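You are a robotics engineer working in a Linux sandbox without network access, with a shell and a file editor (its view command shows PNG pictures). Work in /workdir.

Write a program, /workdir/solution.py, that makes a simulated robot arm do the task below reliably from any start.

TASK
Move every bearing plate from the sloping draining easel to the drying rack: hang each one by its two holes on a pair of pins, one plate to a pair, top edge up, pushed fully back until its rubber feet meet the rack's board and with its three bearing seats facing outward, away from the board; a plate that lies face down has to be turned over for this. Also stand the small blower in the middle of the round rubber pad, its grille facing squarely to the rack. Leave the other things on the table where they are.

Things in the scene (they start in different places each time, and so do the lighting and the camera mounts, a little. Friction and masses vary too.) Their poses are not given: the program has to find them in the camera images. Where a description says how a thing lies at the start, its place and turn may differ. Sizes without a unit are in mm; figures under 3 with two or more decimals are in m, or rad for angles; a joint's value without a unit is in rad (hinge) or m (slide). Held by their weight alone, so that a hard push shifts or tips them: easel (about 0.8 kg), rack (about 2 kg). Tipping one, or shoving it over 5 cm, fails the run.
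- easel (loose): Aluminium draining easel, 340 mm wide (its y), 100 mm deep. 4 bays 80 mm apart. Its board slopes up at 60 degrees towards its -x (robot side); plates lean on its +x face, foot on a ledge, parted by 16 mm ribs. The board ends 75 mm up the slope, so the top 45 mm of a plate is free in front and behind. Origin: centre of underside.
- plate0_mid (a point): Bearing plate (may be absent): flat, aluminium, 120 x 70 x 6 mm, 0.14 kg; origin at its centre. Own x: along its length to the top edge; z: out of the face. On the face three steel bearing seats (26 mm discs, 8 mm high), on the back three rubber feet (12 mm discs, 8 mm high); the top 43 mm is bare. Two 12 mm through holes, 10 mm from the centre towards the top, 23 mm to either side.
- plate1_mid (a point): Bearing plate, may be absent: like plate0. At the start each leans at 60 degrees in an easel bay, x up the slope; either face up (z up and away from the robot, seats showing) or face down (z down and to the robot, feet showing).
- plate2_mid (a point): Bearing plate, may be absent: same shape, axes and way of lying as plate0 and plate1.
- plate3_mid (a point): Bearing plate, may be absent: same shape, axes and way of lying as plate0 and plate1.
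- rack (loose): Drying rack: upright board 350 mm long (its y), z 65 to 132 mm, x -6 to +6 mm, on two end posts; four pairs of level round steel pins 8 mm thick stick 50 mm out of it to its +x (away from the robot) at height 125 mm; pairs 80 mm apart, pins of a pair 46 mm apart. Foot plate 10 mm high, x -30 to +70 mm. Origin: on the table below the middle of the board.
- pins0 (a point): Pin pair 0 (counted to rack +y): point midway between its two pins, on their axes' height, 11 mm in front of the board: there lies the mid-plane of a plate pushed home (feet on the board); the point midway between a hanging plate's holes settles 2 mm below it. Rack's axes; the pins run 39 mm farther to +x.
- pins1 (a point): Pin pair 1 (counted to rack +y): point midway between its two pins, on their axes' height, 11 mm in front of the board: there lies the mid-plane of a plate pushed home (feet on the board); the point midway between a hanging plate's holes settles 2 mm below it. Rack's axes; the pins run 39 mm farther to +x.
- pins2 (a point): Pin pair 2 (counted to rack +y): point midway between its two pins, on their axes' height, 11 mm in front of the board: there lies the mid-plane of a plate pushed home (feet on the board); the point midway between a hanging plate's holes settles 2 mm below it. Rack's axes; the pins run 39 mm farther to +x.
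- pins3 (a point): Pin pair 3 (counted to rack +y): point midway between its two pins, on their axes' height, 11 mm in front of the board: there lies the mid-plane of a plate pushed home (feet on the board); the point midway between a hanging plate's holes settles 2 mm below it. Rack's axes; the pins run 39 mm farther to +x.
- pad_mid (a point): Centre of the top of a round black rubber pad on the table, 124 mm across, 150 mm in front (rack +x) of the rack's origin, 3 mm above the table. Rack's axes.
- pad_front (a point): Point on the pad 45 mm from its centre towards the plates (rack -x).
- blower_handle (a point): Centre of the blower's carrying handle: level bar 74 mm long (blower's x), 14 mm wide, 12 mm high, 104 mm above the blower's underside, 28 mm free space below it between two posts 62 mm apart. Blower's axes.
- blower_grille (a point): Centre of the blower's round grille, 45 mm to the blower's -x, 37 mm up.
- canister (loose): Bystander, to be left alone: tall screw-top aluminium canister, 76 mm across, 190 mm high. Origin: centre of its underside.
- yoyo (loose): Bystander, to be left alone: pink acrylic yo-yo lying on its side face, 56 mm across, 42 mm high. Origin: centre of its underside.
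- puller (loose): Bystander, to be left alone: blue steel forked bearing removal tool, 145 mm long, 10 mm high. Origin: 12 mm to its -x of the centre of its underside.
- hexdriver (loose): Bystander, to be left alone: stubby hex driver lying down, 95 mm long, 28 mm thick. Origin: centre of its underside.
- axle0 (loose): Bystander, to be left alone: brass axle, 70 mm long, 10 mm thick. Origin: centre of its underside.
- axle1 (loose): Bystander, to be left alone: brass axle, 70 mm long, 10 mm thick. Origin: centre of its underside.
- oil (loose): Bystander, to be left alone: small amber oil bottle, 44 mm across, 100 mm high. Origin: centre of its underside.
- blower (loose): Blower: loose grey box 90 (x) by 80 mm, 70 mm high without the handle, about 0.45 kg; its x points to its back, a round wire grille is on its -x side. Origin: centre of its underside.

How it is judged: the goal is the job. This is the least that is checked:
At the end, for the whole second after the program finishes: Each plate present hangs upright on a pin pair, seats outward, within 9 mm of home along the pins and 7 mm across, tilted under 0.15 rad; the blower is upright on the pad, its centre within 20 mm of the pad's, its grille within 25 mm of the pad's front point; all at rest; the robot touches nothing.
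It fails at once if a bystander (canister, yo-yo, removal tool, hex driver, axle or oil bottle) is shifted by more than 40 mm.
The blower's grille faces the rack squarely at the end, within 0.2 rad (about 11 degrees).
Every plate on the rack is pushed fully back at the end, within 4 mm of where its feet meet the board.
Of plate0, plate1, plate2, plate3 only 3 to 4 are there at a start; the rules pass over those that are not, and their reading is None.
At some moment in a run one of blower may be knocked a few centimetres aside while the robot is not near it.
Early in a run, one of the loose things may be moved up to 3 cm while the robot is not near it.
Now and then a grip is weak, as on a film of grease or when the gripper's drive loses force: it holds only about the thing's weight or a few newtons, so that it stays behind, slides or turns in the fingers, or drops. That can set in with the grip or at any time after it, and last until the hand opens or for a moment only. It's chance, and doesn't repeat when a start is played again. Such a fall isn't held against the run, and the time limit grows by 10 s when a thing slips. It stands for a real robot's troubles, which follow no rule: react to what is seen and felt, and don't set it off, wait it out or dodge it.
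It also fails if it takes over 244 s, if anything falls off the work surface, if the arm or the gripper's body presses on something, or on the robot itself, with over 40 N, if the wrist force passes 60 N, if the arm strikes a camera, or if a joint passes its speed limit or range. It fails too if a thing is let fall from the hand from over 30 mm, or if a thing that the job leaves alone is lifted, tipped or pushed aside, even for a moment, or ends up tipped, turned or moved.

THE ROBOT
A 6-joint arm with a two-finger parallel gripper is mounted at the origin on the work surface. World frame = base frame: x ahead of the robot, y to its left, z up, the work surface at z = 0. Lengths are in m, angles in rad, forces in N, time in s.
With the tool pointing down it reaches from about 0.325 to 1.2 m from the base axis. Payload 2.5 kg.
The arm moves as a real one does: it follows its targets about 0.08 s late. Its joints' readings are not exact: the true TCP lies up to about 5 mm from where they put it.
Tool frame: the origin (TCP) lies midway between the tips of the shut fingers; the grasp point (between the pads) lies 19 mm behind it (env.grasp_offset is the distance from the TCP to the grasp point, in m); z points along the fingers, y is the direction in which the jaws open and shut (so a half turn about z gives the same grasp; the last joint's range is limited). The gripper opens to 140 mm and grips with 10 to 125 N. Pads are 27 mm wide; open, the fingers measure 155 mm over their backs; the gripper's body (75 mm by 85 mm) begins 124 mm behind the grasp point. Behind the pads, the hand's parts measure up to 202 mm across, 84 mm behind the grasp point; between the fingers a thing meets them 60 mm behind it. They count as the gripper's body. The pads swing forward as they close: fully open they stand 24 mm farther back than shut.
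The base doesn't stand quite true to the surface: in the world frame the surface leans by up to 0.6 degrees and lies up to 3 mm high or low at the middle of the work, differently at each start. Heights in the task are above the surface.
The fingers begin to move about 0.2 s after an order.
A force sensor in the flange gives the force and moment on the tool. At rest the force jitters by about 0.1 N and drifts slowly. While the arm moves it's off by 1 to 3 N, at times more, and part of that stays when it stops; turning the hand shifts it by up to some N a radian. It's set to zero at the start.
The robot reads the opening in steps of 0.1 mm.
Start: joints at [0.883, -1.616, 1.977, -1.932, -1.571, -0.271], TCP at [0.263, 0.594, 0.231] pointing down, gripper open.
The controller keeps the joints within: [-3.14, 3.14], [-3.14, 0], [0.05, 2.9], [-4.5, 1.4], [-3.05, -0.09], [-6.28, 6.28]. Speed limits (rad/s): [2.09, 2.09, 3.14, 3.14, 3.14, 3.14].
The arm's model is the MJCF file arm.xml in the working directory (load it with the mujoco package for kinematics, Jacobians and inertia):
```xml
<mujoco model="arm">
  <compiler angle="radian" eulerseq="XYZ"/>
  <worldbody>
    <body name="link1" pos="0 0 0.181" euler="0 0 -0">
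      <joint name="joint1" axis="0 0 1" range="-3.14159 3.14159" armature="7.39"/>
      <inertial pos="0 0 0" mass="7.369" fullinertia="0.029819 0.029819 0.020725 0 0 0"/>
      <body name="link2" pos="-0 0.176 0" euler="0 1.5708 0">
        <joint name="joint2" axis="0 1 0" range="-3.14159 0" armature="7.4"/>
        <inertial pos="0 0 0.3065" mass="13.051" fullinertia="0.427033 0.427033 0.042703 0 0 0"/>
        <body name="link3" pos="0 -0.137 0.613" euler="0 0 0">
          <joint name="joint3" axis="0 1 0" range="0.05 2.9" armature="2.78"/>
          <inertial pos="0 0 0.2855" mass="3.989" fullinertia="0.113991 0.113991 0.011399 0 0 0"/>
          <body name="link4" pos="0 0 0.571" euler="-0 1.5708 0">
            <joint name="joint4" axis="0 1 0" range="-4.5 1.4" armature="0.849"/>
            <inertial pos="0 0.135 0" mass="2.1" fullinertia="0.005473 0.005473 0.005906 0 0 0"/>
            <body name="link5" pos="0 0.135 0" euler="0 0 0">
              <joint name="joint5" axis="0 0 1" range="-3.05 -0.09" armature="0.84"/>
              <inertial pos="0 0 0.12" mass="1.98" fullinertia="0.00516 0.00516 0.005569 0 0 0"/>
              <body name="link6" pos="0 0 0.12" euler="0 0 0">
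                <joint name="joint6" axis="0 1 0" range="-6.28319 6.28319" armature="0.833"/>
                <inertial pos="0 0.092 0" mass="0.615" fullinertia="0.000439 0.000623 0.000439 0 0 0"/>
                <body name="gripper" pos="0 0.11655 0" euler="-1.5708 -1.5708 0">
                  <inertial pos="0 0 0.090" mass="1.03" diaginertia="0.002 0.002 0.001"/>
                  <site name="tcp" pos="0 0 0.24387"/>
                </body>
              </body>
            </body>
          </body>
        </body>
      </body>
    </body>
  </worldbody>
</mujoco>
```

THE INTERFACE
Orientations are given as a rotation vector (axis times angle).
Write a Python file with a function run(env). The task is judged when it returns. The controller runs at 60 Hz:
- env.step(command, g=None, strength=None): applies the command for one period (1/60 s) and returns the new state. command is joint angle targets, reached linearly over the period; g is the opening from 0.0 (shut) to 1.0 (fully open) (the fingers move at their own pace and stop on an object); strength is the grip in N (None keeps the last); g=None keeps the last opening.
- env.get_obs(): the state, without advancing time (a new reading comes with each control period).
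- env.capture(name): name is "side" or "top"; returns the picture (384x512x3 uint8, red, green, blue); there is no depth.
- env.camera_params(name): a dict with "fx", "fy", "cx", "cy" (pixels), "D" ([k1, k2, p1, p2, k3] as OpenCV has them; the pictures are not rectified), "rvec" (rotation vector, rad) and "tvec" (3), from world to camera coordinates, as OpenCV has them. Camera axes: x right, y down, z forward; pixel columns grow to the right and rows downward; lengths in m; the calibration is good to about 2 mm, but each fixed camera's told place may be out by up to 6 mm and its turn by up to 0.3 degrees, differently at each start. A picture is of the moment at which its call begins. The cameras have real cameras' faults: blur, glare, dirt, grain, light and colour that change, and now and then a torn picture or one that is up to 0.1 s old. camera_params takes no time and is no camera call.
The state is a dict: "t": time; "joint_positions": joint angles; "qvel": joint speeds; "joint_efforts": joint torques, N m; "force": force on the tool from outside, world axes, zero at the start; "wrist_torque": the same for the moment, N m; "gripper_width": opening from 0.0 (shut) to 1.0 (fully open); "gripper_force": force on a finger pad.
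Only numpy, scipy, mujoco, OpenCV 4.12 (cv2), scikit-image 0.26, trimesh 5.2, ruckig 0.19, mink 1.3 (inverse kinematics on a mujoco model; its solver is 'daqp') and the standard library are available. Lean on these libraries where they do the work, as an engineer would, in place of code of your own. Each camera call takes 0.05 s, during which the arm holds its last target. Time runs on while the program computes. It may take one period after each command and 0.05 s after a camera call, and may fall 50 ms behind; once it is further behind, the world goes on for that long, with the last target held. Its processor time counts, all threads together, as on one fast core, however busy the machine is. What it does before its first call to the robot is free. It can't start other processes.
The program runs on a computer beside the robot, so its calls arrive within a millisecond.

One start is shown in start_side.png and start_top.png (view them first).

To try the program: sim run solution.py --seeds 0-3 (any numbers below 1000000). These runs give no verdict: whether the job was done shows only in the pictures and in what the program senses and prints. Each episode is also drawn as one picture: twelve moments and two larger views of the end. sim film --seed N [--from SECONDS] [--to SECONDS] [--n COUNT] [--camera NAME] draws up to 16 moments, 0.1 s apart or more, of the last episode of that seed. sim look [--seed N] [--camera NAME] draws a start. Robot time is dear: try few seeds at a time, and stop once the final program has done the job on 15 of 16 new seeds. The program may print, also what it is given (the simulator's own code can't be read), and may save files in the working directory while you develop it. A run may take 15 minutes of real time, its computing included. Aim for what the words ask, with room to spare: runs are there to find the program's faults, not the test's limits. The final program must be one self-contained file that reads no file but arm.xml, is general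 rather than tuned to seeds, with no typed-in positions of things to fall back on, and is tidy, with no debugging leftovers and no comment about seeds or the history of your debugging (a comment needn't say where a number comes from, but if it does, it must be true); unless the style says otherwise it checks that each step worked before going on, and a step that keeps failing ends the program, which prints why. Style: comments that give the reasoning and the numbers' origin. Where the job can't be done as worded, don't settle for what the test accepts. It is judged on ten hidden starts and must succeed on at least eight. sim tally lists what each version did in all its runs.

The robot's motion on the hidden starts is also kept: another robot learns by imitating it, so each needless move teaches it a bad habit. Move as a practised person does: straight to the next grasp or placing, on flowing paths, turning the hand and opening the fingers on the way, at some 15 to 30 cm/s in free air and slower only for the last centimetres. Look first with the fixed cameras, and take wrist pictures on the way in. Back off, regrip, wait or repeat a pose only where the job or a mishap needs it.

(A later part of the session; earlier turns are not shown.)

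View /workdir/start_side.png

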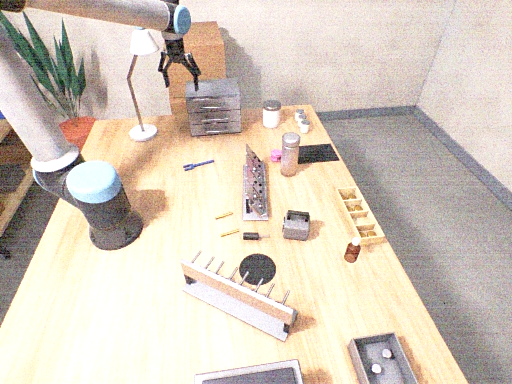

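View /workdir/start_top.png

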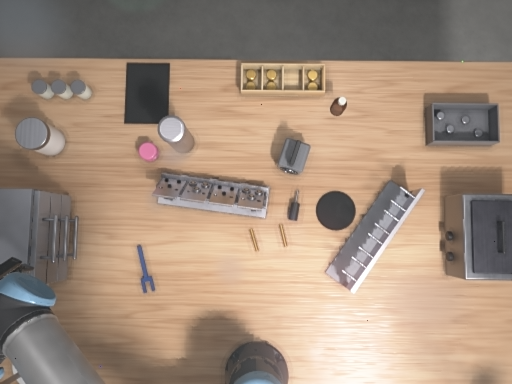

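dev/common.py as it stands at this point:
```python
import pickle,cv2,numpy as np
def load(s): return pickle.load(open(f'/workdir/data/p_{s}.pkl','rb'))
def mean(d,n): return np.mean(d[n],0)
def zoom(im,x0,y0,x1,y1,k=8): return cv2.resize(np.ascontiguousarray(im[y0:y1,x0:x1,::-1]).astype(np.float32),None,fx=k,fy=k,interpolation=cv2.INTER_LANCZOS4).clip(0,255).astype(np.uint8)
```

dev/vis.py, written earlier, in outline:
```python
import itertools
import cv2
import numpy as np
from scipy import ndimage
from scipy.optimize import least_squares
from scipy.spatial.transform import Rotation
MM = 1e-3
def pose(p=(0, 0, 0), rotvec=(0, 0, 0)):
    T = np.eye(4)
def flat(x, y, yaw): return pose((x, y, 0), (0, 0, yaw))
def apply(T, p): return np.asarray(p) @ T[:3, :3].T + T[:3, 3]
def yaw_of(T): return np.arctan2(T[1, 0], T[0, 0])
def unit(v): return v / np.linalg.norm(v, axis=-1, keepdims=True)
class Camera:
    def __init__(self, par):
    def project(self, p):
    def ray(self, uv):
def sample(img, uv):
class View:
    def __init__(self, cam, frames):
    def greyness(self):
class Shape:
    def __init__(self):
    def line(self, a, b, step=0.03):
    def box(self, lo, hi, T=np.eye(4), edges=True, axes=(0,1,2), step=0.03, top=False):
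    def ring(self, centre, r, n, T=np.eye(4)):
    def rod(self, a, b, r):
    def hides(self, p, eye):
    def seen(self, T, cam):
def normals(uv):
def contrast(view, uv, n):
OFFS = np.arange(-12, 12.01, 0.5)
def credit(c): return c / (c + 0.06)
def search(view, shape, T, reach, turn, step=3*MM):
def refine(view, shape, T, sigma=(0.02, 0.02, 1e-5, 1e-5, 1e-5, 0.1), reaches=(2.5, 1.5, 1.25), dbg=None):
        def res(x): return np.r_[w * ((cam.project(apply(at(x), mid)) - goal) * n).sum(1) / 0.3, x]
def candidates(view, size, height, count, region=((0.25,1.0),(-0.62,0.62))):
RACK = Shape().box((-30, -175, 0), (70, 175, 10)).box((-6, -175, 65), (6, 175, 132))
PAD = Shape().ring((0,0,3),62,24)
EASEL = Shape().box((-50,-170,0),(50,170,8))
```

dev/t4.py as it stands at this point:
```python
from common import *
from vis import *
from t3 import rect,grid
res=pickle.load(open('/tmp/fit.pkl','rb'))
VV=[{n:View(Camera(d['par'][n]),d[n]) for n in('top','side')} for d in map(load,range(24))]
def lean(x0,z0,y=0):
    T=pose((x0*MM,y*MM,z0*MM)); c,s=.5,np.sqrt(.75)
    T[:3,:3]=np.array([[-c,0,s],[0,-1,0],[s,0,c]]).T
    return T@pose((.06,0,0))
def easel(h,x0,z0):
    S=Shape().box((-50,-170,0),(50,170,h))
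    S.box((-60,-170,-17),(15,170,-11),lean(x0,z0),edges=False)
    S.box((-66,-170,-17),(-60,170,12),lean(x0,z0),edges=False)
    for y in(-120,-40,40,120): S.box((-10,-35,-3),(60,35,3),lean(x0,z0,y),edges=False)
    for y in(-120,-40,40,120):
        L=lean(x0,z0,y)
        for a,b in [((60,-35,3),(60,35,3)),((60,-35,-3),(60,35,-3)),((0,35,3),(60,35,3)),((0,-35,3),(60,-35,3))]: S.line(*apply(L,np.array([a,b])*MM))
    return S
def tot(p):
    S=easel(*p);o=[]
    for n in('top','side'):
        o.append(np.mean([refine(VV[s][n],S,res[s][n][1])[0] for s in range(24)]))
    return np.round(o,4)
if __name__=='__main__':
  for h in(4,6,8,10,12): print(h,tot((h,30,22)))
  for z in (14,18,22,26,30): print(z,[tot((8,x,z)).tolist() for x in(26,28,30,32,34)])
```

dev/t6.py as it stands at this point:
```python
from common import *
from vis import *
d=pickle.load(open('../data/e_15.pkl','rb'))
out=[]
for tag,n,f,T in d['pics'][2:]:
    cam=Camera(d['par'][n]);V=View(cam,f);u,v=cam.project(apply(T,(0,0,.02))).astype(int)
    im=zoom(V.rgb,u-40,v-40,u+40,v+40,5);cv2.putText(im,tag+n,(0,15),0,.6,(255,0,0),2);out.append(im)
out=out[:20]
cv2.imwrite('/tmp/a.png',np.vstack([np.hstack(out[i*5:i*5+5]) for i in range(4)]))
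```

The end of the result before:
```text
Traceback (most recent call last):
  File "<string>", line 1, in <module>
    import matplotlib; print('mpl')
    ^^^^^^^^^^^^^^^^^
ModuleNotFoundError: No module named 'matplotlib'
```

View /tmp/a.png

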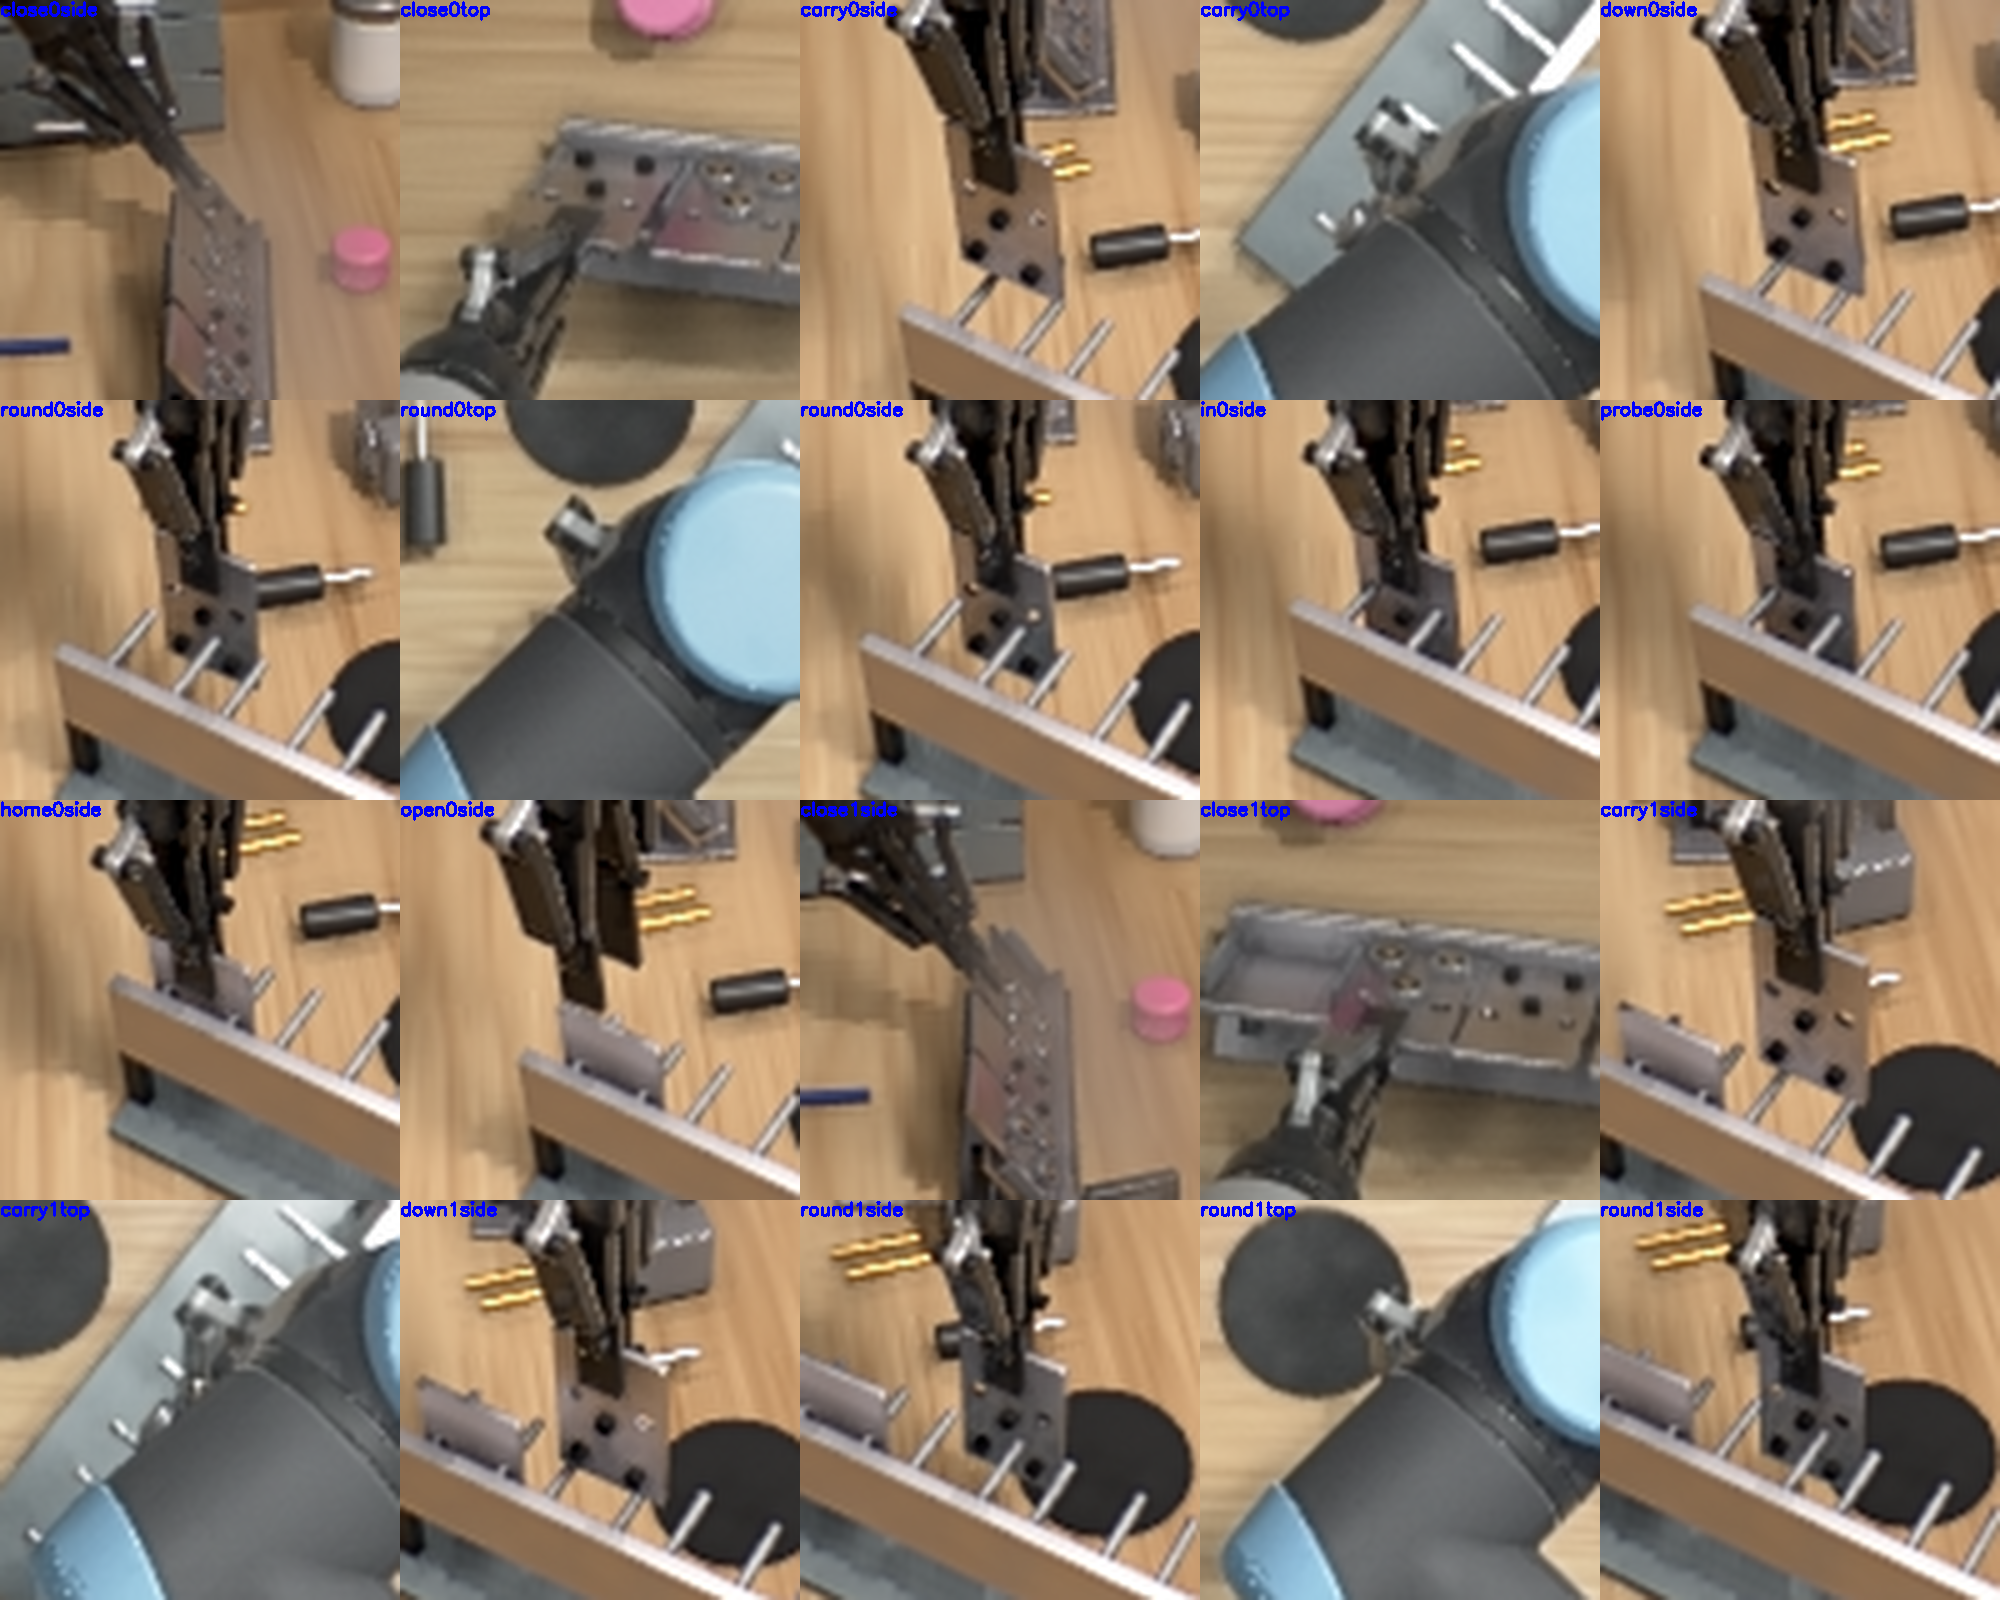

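```bash
cd /workdir/dev; cat >> common.py <<'E'
def plot(t,series,tags=None,W=1900,H=260):
    rows=[]
    for name,Y in series:
        Y=np.array(Y).reshape(len(t),-1); im=np.full((H,W,3),255,np.uint8); lo,hi=Y.min(),Y.max()+1e-9
        x=(np.array(t)-t[0])/(t[-1]-t[0])*(W-60)+55
        for v in np.linspace(lo,hi,6):
            y=int(H-10-(v-lo)/(hi-lo)*(H-30)); cv2.line(im,(50,y),(W,y),(225,)*3); cv2.putText(im,'%.2f'%v,(0,y+4),0,.4,(0,0,0))
        for k in range(Y.shape[1]): cv2.polylines(im,[np.c_[x,H-10-(Y[:,k]-lo)/(hi-lo)*(H-30)].astype(np.int32)],False,[(0,0,220),(0,160,0),(220,0,0)][k%3],1,cv2.LINE_AA)
        if tags is not None:
            for i in range(len(t)):
                if i==0 or tags[i]!=tags[i-1]: cv2.line(im,(int(x[i]),0),(int(x[i]),H),(150,)*3); cv2.putText(im,f'{tags[i]} {t[i]:.1f}',(int(x[i]),12),0,.4,(0,0,0))
        cv2.putText(im,name,(60,35),0,.6,(120,0,120),2); rows.append(im)
    return np.vstack(rows)
E
cat > t7.py <<'E'
from common import *
from vis import *
d=pickle.load(open('../data/e_15.pkl','rb'));L=d['log'];R=d['R'][:3,:3]
def pl(a,b):
    l=[x for x in L if a<=x[1]['t']<b]; t=[x[1]['t'] for x in l]
    return plot(t,[('F',[x[1]['force']@R for x in l]),('err',[(x[2]-x[3])[:3,3]@R*1e3 for x in l]),('grip',[(x[1]['gripper_force'],min(60,x[1]['gripper_width']*140)) for x in l])],[x[0] for x in l],H=250)
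cv2.imwrite('/tmp/a.png',np.vstack([pl(0,28),pl(28,60)]))
for tag in('close0','down1','home1'):
  print(tag)
  l=[x for x in L if x[0]==tag]
  for x in (l[12:60:2] if 'close' in tag else l[-30:-8]): print(round(x[1]['t'],3),(x[1]['force']@R).round(2),((x[2][:3,3]-d['R'][:3,3])@R*1e3).round(2),((x[3][:3,3]-d['R'][:3,3])@R*1e3).round(2),round(x[1]['gripper_width']*140,1),round(x[1]['gripper_force'],1))
E
python t7.py
```

View /tmp/a.png

```text
close0
3.275 [-0.26  0.73  0.21] [524.8  420.62 100.94] [524.78 420.61 100.89] 36.0 0.0
3.308 [-0.4   0.58  0.11] [524.8  420.62 100.94] [524.8  420.61 100.92] 36.0 0.0
3.342 [-0.27  0.76  0.23] [524.8  420.62 100.94] [524.8  420.61 100.92] 36.0 0.0
3.375 [-0.3   0.64 -0.02] [524.8  420.62 100.94] [524.8  420.62 100.93] 36.0 0.0
3.408 [-0.56  0.75  0.14] [524.8  420.62 100.94] [524.8  420.62 100.94] 36.0 0.0
3.442 [-0.16  0.69  0.31] [524.8  420.62 100.94] [524.8  420.62 100.93] 36.0 0.0
3.475 [-0.23  0.59  0.18] [524.8  420.62 100.94] [524.8  420.62 100.94] 33.7 0.0
3.508 [-0.24  0.49  0.23] [524.8  420.62 100.94] [524.8  420.62 100.94] 26.1 0.0
3.542 [-0.36  0.47  0.19] [524.8  420.62 100.94] [524.81 420.62 100.94] 17.9 0.0
3.575 [-0.41  0.65  0.04] [524.8  420.62 100.94] [524.8  420.62 100.94] 9.5 0.0
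3.608 [-0.41  0.75 -0.82] [524.8  420.62 100.94] [524.8  420.66 100.93] 3.8 60.4
3.642 [-0.26  1.15 -1.11] [524.8  420.62 100.94] [524.75 420.67 100.87] 3.8 60.4
3.675 [-0.57  1.22 -0.68] [524.8  420.62 100.94] [524.71 420.69 100.82] 3.8 60.4
3.708 [-0.34  1.26 -0.5 ] [524.8  420.62 100.94] [524.72 420.69 100.82] 3.8 60.4
3.742 [-0.4   1.15 -0.47] [524.8  420.62 100.94] [524.72 420.68 100.82] 3.8 60.4
3.775 [-0.4   1.24 -0.65] [524.8  420.62 100.94] [524.72 420.68 100.82] 3.8 60.4
3.808 [-0.39  1.42 -0.56] [524.8  420.62 100.94] [524.72 420.68 100.83] 3.8 60.4
3.842 [-0.43  0.97 -0.74] [524.8  420.62 100.94] [524.72 420.68 100.83] 3.8 60.4
3.875 [-0.3   0.96 -0.61] [524.8  420.62 100.94] [524.72 420.69 100.82] 3.8 60.4
3.908 [-0.37  1.1  -0.57] [524.8  420.62 100.94] [524.72 420.68 100.83] 3.8 60.4
3.942 [-0.65  1.25 -0.64] [524.8  420.62 100.94] [524.72 420.68 100.82] 3.8 60.4
3.975 [-0.45  1.26 -0.57] [524.8  420.62 100.94] [524.72 420.68 100.83] 3.8 60.4
4.008 [-0.35  1.35 -0.57] [524.8  420.62 100.94] [524.72 420.69 100.82] 3.8 60.4
4.042 [-0.34  0.97 -0.56] [524.8  420.62 100.94] [524.72 420.68 100.83] 3.8 60.4
down1
38.042 [-2.09 -2.44 -0.79] [ 36.    40.   211.35] [ 36.03  40.11 211.94] 3.8 60.3
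38.058 [-1.86 -2.85 -0.8 ] [ 36.    40.   211.19] [ 36.02  40.12 211.76] 3.8 60.3
38.075 [-1.56 -2.35 -0.62] [ 36.    40.   211.02] [ 36.02  40.12 211.59] 3.8 60.3
38.092 [-1.77 -2.31 -0.41] [ 36.    40.   210.85] [ 36.02  40.12 211.42] 3.8 60.3
38.108 [-1.92 -2.36 -0.4 ] [ 36.    40.   210.69] [ 36.02  40.12 211.26] 3.8 60.3
38.125 [-1.87 -2.21 -0.39] [ 36.    40.   210.52] [ 36.03  40.12 211.09] 3.8 60.3
38.142 [-1.86 -2.37 -0.6 ] [ 36.    40.   210.35] [ 36.02  40.11 210.93] 3.8 60.3
38.158 [-1.89 -2.34 -0.59] [ 36.    40.   210.19] [ 36.02  40.12 210.76] 3.8 60.3
38.175 [-1.97 -2.21 -0.51] [ 36.    40.   210.02] [ 36.02  40.12 210.59] 3.8 60.3
38.192 [-1.95 -2.39  1.01] [ 36.    40.   209.85] [ 36.02  40.11 210.43] 3.8 60.6
38.208 [-1.54 -2.74  3.1 ] [ 36.    40.   209.69] [ 36.02  40.07 210.3 ] 3.8 60.8
38.225 [-1.78 -2.69  4.51] [ 36.   40.  210.3] [ 36.    40.   210.22] 3.8 60.9
38.242 [-1.93 -2.7   5.25] [ 36.   40.  210.3] [ 35.99  39.92 210.18] 3.8 61.0
38.258 [-1.72 -2.09  3.91] [ 36.   40.  210.3] [ 35.98  39.88 210.21] 3.8 60.9
38.275 [-1.68 -2.02  3.21] [ 36.   40.  210.3] [ 35.98  39.89 210.25] 3.8 60.8
38.292 [-1.68 -1.83  2.45] [ 36.   40.  210.3] [ 35.98  39.91 210.29] 3.8 60.7
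38.308 [-1.65 -1.7   2.04] [ 36.   40.  210.3] [ 35.98  39.92 210.33] 3.8 60.7
38.325 [-1.73 -1.88  1.93] [ 36.   40.  210.3] [ 35.98  39.94 210.34] 3.8 60.7
38.342 [-1.71 -2.03  1.66] [ 36.   40.  210.3] [ 35.98  39.95 210.36] 3.8 60.7
38.358 [-1.78 -2.18  1.74] [ 36.   40.  210.3] [ 35.99  39.96 210.35] 3.8 60.7
38.375 [-1.83 -2.03  1.59] [ 36.   40.  210.3] [ 35.99  39.96 210.36] 3.8 60.7
38.392 [-1.84 -2.28  1.62] [ 36.   40.  210.3] [ 35.99  39.97 210.36] 3.8 60.7
home1
55.742 [-1.84 -2.33 -1.31] [ 17.21  45.01 136.43] [ 18.32  45.14 136.31] 3.8 60.4
55.758 [-1.62 -2.36 -1.22] [ 16.96  45.01 136.43] [ 18.08  45.14 136.31] 3.8 60.4
55.775 [-1.14 -2.07 -1.21] [ 16.71  45.01 136.43] [ 17.83  45.15 136.3 ] 3.8 60.4
55.792 [-1.01 -2.26 -1.05] [ 16.46  45.01 136.43] [ 17.57  45.13 136.31] 3.8 60.4
55.808 [-0.97 -2.47 -1.24] [ 16.21  45.01 136.43] [ 17.32  45.14 136.31] 3.8 60.4
55.825 [-0.92 -2.3  -1.3 ] [ 15.96  45.01 136.43] [ 17.08  45.13 136.31] 3.8 60.4
55.842 [-1.27 -2.07 -1.14] [ 15.71  45.01 136.43] [ 16.81  45.14 136.3 ] 3.8 60.4
55.858 [-0.72 -1.96 -0.91] [ 15.46  45.01 136.43] [ 16.58  45.14 136.3 ] 3.8 60.3
55.875 [-0.36 -1.77 -0.4 ] [ 15.21  45.01 136.43] [ 16.36  45.14 136.3 ] 3.8 60.3
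55.892 [ 0.6  -2.03 -0.35] [ 14.96  45.01 136.43] [ 16.14  45.14 136.29] 3.8 60.3
55.908 [ 1.27 -1.93 -0.37] [ 14.71  45.01 136.43] [ 15.94  45.15 136.29] 3.8 60.3
55.925 [ 1.91 -2.11 -0.17] [ 15.94  45.01 136.43] [ 15.74  45.15 136.29] 3.8 60.3
55.942 [ 3.44 -1.83  0.09] [ 15.94  45.01 136.43] [ 15.63  45.15 136.29] 3.8 60.3
55.958 [ 2.91 -1.84 -0.52] [ 15.94  45.01 136.43] [ 15.76  45.15 136.28] 3.8 60.4
55.975 [ 1.23 -2.11 -1.5 ] [ 15.94  45.01 136.43] [ 15.89  45.16 136.26] 3.8 60.3
55.992 [ 0.8  -2.02 -1.54] [ 15.94  45.01 136.43] [ 15.97  45.16 136.27] 3.8 60.3
56.008 [ 0.66 -2.18 -1.61] [ 15.94  45.01 136.43] [ 16.02  45.17 136.26] 3.8 60.3
56.025 [ 0.47 -2.01 -1.56] [ 15.94  45.01 136.43] [ 16.06  45.18 136.26] 3.8 60.3
56.042 [ 0.41 -2.13 -1.49] [ 15.94  45.01 136.43] [ 16.09  45.17 136.26] 3.8 60.3
56.058 [ 0.42 -2.17 -1.56] [ 15.94  45.01 136.43] [ 16.1   45.18 136.25] 3.8 60.3
56.075 [ 0.6  -2.24 -1.56] [ 15.94  45.01 136.43] [ 16.12  45.17 136.25] 3.8 60.3
56.092 [ 0.47 -2.28 -1.54] [ 15.94  45.01 136.43] [ 16.13  45.18 136.25] 3.8 60.3
```

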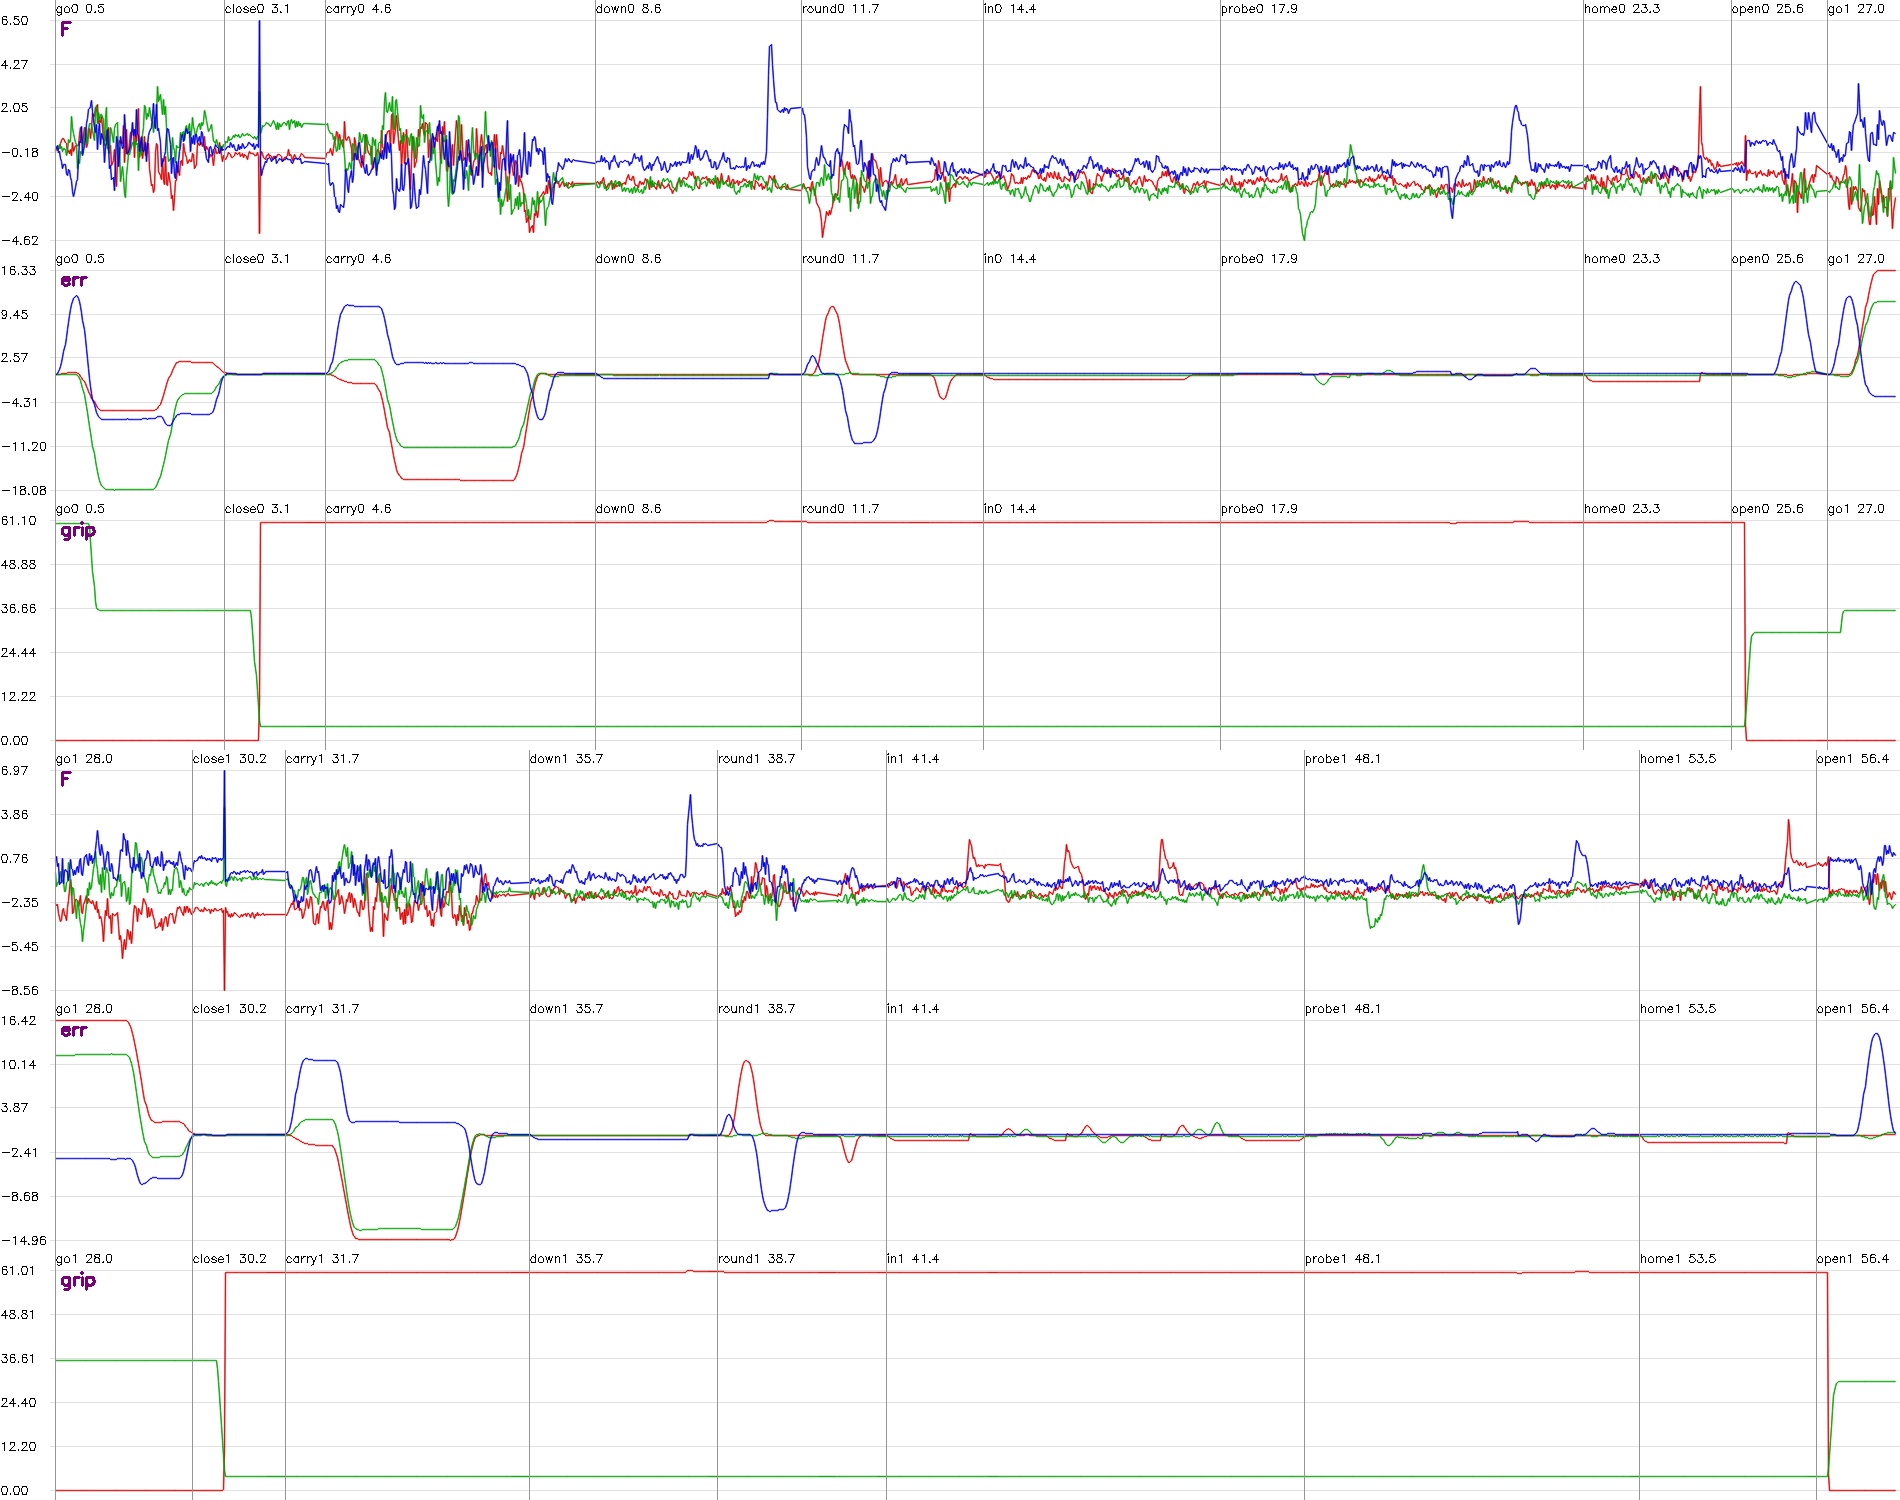

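```bash
cd /workdir/dev; cat > t8.py <<'E'
from common import *
from vis import *
d=pickle.load(open('../data/e_15.pkl','rb'));R=d['R'];cam=Camera(d['par']['side'])
truth={0:(15.55,121.6,135.95),1:(15.9,45.1,136.3)}
Rs=R
for tag,n,f,T in d['pics']:
    if n!='side':continue
    V=View(cam,f)
    if tag=='':Rs=search(V,RACK,R,.018,.06)[1]
    if not tag[:4] in('','carr','down','roun'):continue
    sc,Rs=refine(V,RACK,Rs,(.02,.02,.005,.004,.004,.1))
    if tag=='':continue
    k=int(tag[-1]); q=apply(np.linalg.inv(R),T[:3,3])*1e3
    h=q-truth[k]+(17,[120,40][k],125)
    up=cv2.resize(np.log(V.lum+.1),None,fx=4,fy=4,interpolation=cv2.INTER_CUBIC)
    dog=cv2.GaussianBlur(up,(0,0),7)-cv2.GaussianBlur(up,(0,0),5)
    o=[]
    for fx,fy in((4,0),(-35,19),(-35,-19)):
        p=apply(Rs,(h+(-7,fy,fx-10))*MM); uv=(cam.project(p)+.5)*4-.5; u,v=uv.round().astype(int)
        w=dog[v-8:v+9,u-8:u+9]; j,i=np.unravel_index(w.argmax(),w.shape);j+=v-8;i+=u-8
        sub=lambda a,b,c:.5*(a-c)/(a-2*b+c)
        m=(np.array([i+sub(*dog[j,i-1:i+2]),j+sub(*dog[j-1:j+2,i])])+.5)/4-.5
        r=Rs[:3,:3].T@cam.ray(m); e=apply(np.linalg.inv(Rs),cam.eye)*1e3
        x=e+r*(h[0]-7-e[0])/r[0]; o.append(((x-h)[1:]+(0,10)).round(1).tolist()+[round(float(w.max()),2)])
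    print(tag,h.round(0),round(sc,2),(Rs[:3,3]*1e3).round(1),o)
E
python t8.py
cat > t9.py <<'E'
from t4 import *
out=[];av=[[],[],[]]
CAN=Shape().ring((0,0,190),36,12)
for s in range(24):
    V=VV[s]['top'];b=candidates(V,(.09,.08),.06,8); r=[]
    for a,T in b:
        if any(np.linalg.norm((T-res[s]['top'][i])[:2,3])<.14 for i in(0,1)):continue
        sc,B=max((search(V,BLOWER,T@flat(0,0,a),.009,.3) for a in(0,np.pi/2)),key=lambda x:x[0]); sc,B=refine(V,BLOWER,B)
        s2,B2=search(VV[s]['side'],BLOWER,B,.018,.1); s2,B2=refine(VV[s]['side'],BLOWER,B2)
        r.append((sc+s2,sc,s2,B,B2))
    r.sort(key=lambda x:-x[0]);B,B2=r[0][3:]
    print(s,[np.round(x[1:3],2).tolist() for x in r],(B[:2,3]*1e3).round(),((B2-B)[:2,3]*1e3).round(),np.degrees([yaw_of(B),yaw_of(B2)]).round(1))
    for v,T in((V,B),(VV[s]['side'],B2)):
        u,w=v.cam.project(apply(T,(0,0,.05))).astype(int); im=zoom(v.rgb/v.rgb[w-30:w+30,u-30:u+30].mean()*130,u-30,w-30,u+30,w+30,4)
        for p in v.cam.project(apply(T,BLOWER.seen(T,v.cam)))[:,::2].reshape(-1,2): cv2.circle(im,tuple(((p-(u-30,w-30)+.5)*4).astype(int).tolist()),0,(0,255,0))
        out.append(im)
cv2.imwrite('/tmp/a.png',np.vstack([np.hstack(out[i*8:i*8+8]) for i in range(6)]))
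E
OMP_NUM_THREADS=1 python t9.py
```

View /tmp/a.png

```text
carry0 [ 37. 118. 224.] 0.73 [ 479.  -325.9   -9.7] [[0.8, -0.0, 0.27], [20.4, -39.7, 0.38], [-17.8, -39.8, 0.3]]
down0 [ 37. 118. 199.] 0.72 [ 479.1 -325.6  -10.1] [[1.6, -0.9, 0.28], [21.2, -39.6, 0.35], [-18.0, -38.7, 0.3]]
round0 [ 81. 119. 125.] 0.74 [ 478.9 -325.9   -9.4] [[0.1, 0.8, 0.31], [18.9, -40.5, 0.32], [-19.1, -41.4, 0.27]]
round0 [ 71. 119. 125.] 0.74 [ 478.8 -325.9   -9.4] [[0.1, -3.0, 0.21], [19.7, -39.9, 0.34], [-19.2, -38.9, 0.31]]
carry1 [ 37.  35. 224.] 0.72 [ 478.7 -326.    -9.3] [[1.4, -1.5, 0.33], [20.6, -40.2, 0.38], [-17.9, -40.3, 0.34]]
down1 [ 37.  35. 199.] 0.72 [ 478.7 -326.    -9.4] [[1.4, -2.9, 0.31], [20.8, -38.3, 0.32], [-17.0, -42.2, 0.31]]
round1 [ 81.  35. 125.] 0.72 [ 478.6 -326.1   -9.3] [[0.3, -4.0, 0.22], [19.0, -38.7, 0.38], [-19.0, -39.1, 0.26]]
round1 [ 71.  35. 125.] 0.73 [ 478.6 -326.3   -8.8] [[0.0, -2.1, 0.27], [19.4, -39.6, 0.33], [-18.6, -42.6, 0.27]]
0 [[0.4, 0.72], [0.4, 0.53], [0.53, 0.39], [0.28, 0.53], [0.3, 0.43], [0.34, 0.33]] [650.  86.] [-8.  2.] [-15.4 -16.7]
1 [[0.61, 0.72], [0.43, 0.46], [0.37, 0.43], [0.37, 0.41]] [596.  90.] [  3. -17.] [-13.2 -16.8]
2 [[0.58, 0.63], [0.5, 0.5], [0.48, 0.37], [0.36, 0.42], [0.37, 0.37], [0.37, 0.35]] [675. -29.] [ 1. 10.] [31.8 36.3]
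3 [[0.54, 0.7], [0.31, 0.51]] [708.  73.] [1. 2.] [-13.9 -14.2]
4 [[0.6, 0.63], [0.55, 0.41], [0.39, 0.45], [0.45, 0.37], [0.28, 0.49]] [657.  78.] [ 0. -1.] [31.7 31.1]
5 [[0.55, 0.68], [0.49, 0.33], [0.44, 0.37], [0.35, 0.34], [0.25, 0.36]] [707. -43.] [2. 1.] [-24.  -25.7]
6 [[0.59, 0.71], [0.49, 0.51], [0.37, 0.52], [0.38, 0.47]] [689.  92.] [ 7. 10.] [8.4 2.4]
7 [[0.56, 0.67], [0.41, 0.46]] [707. -13.] [-0.  8.] [-29.1 -31.7]
8 [[0.64, 0.66], [0.47, 0.49], [0.53, 0.38], [0.46, 0.38]] [718.  54.] [-3. -4.] [-16.2 -21.8]
9 [[0.51, 0.61], [0.46, 0.49], [0.34, 0.47], [0.34, 0.46], [0.31, 0.39]] [657. -89.] [-12.  -1.] [16.8  8.7]
10 [[0.57, 0.64], [0.46, 0.35], [0.42, 0.36], [0.27, 0.49]] [588.  13.] [-3. 11.] [-7.7 -5.4]
11 [[0.46, 0.61], [0.3, 0.44], [0.31, 0.38], [0.21, 0.46]] [ 588. -104.] [ 9. -1.] [-31.5 -28.4]
12 [[0.57, 0.6], [0.5, 0.42], [0.39, 0.49], [0.44, 0.38]] [672. -58.] [-3.  1.] [21.3 19.4]
13 [[0.54, 0.63], [0.52, 0.59], [0.53, 0.41], [0.33, 0.58], [0.41, 0.47], [0.35, 0.48], [0.44, 0.39]] [671.  54.] [-9.  4.] [22.7 18.9]
14 [[0.54, 0.63], [0.42, 0.48], [0.4, 0.49], [0.26, 0.46]] [594.  65.] [-3. -3.] [21.5 21.9]
15 [[0.54, 0.56], [0.54, 0.36], [0.42, 0.4], [0.36, 0.45], [0.25, 0.45]] [626.  21.] [-4. -9.] [11.6  8.2]
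16 [[0.58, 0.64], [0.44, 0.46], [0.36, 0.49]] [591. -50.] [4. 3.] [20.3 16.7]
17 [[0.57, 0.6], [0.45, 0.42], [0.49, 0.37], [0.39, 0.36], [0.28, 0.41]] [614.   5.] [ 2. -3.] [29.2 27.5]
18 [[0.55, 0.59], [0.37, 0.44], [0.35, 0.41], [0.26, 0.36]] [714.  73.] [ 6. 12.] [46.7 45.4]
19 [[0.54, 0.67], [0.38, 0.45], [0.39, 0.4], [0.25, 0.4]] [662. 140.] [-2. -0.] [-8.6 -9.4]
20 [[0.56, 0.64], [0.35, 0.56], [0.36, 0.51], [0.42, 0.38], [0.36, 0.41], [0.27, 0.38]] [640.  34.] [ 0. -2.] [ 5.4 -0.2]
21 [[0.59, 0.58], [0.44, 0.44], [0.45, 0.41]] [633. 133.] [ -8. -16.] [37.1 37.2]
22 [[0.6, 0.69], [0.43, 0.55], [0.45, 0.38], [0.35, 0.45]] [640. -50.] [1. 2.] [-44.  -37.6]
23 [[0.55, 0.61], [0.45, 0.53], [0.32, 0.33]] [696. -37.] [-6.  1.] [12.6 13.8]
```

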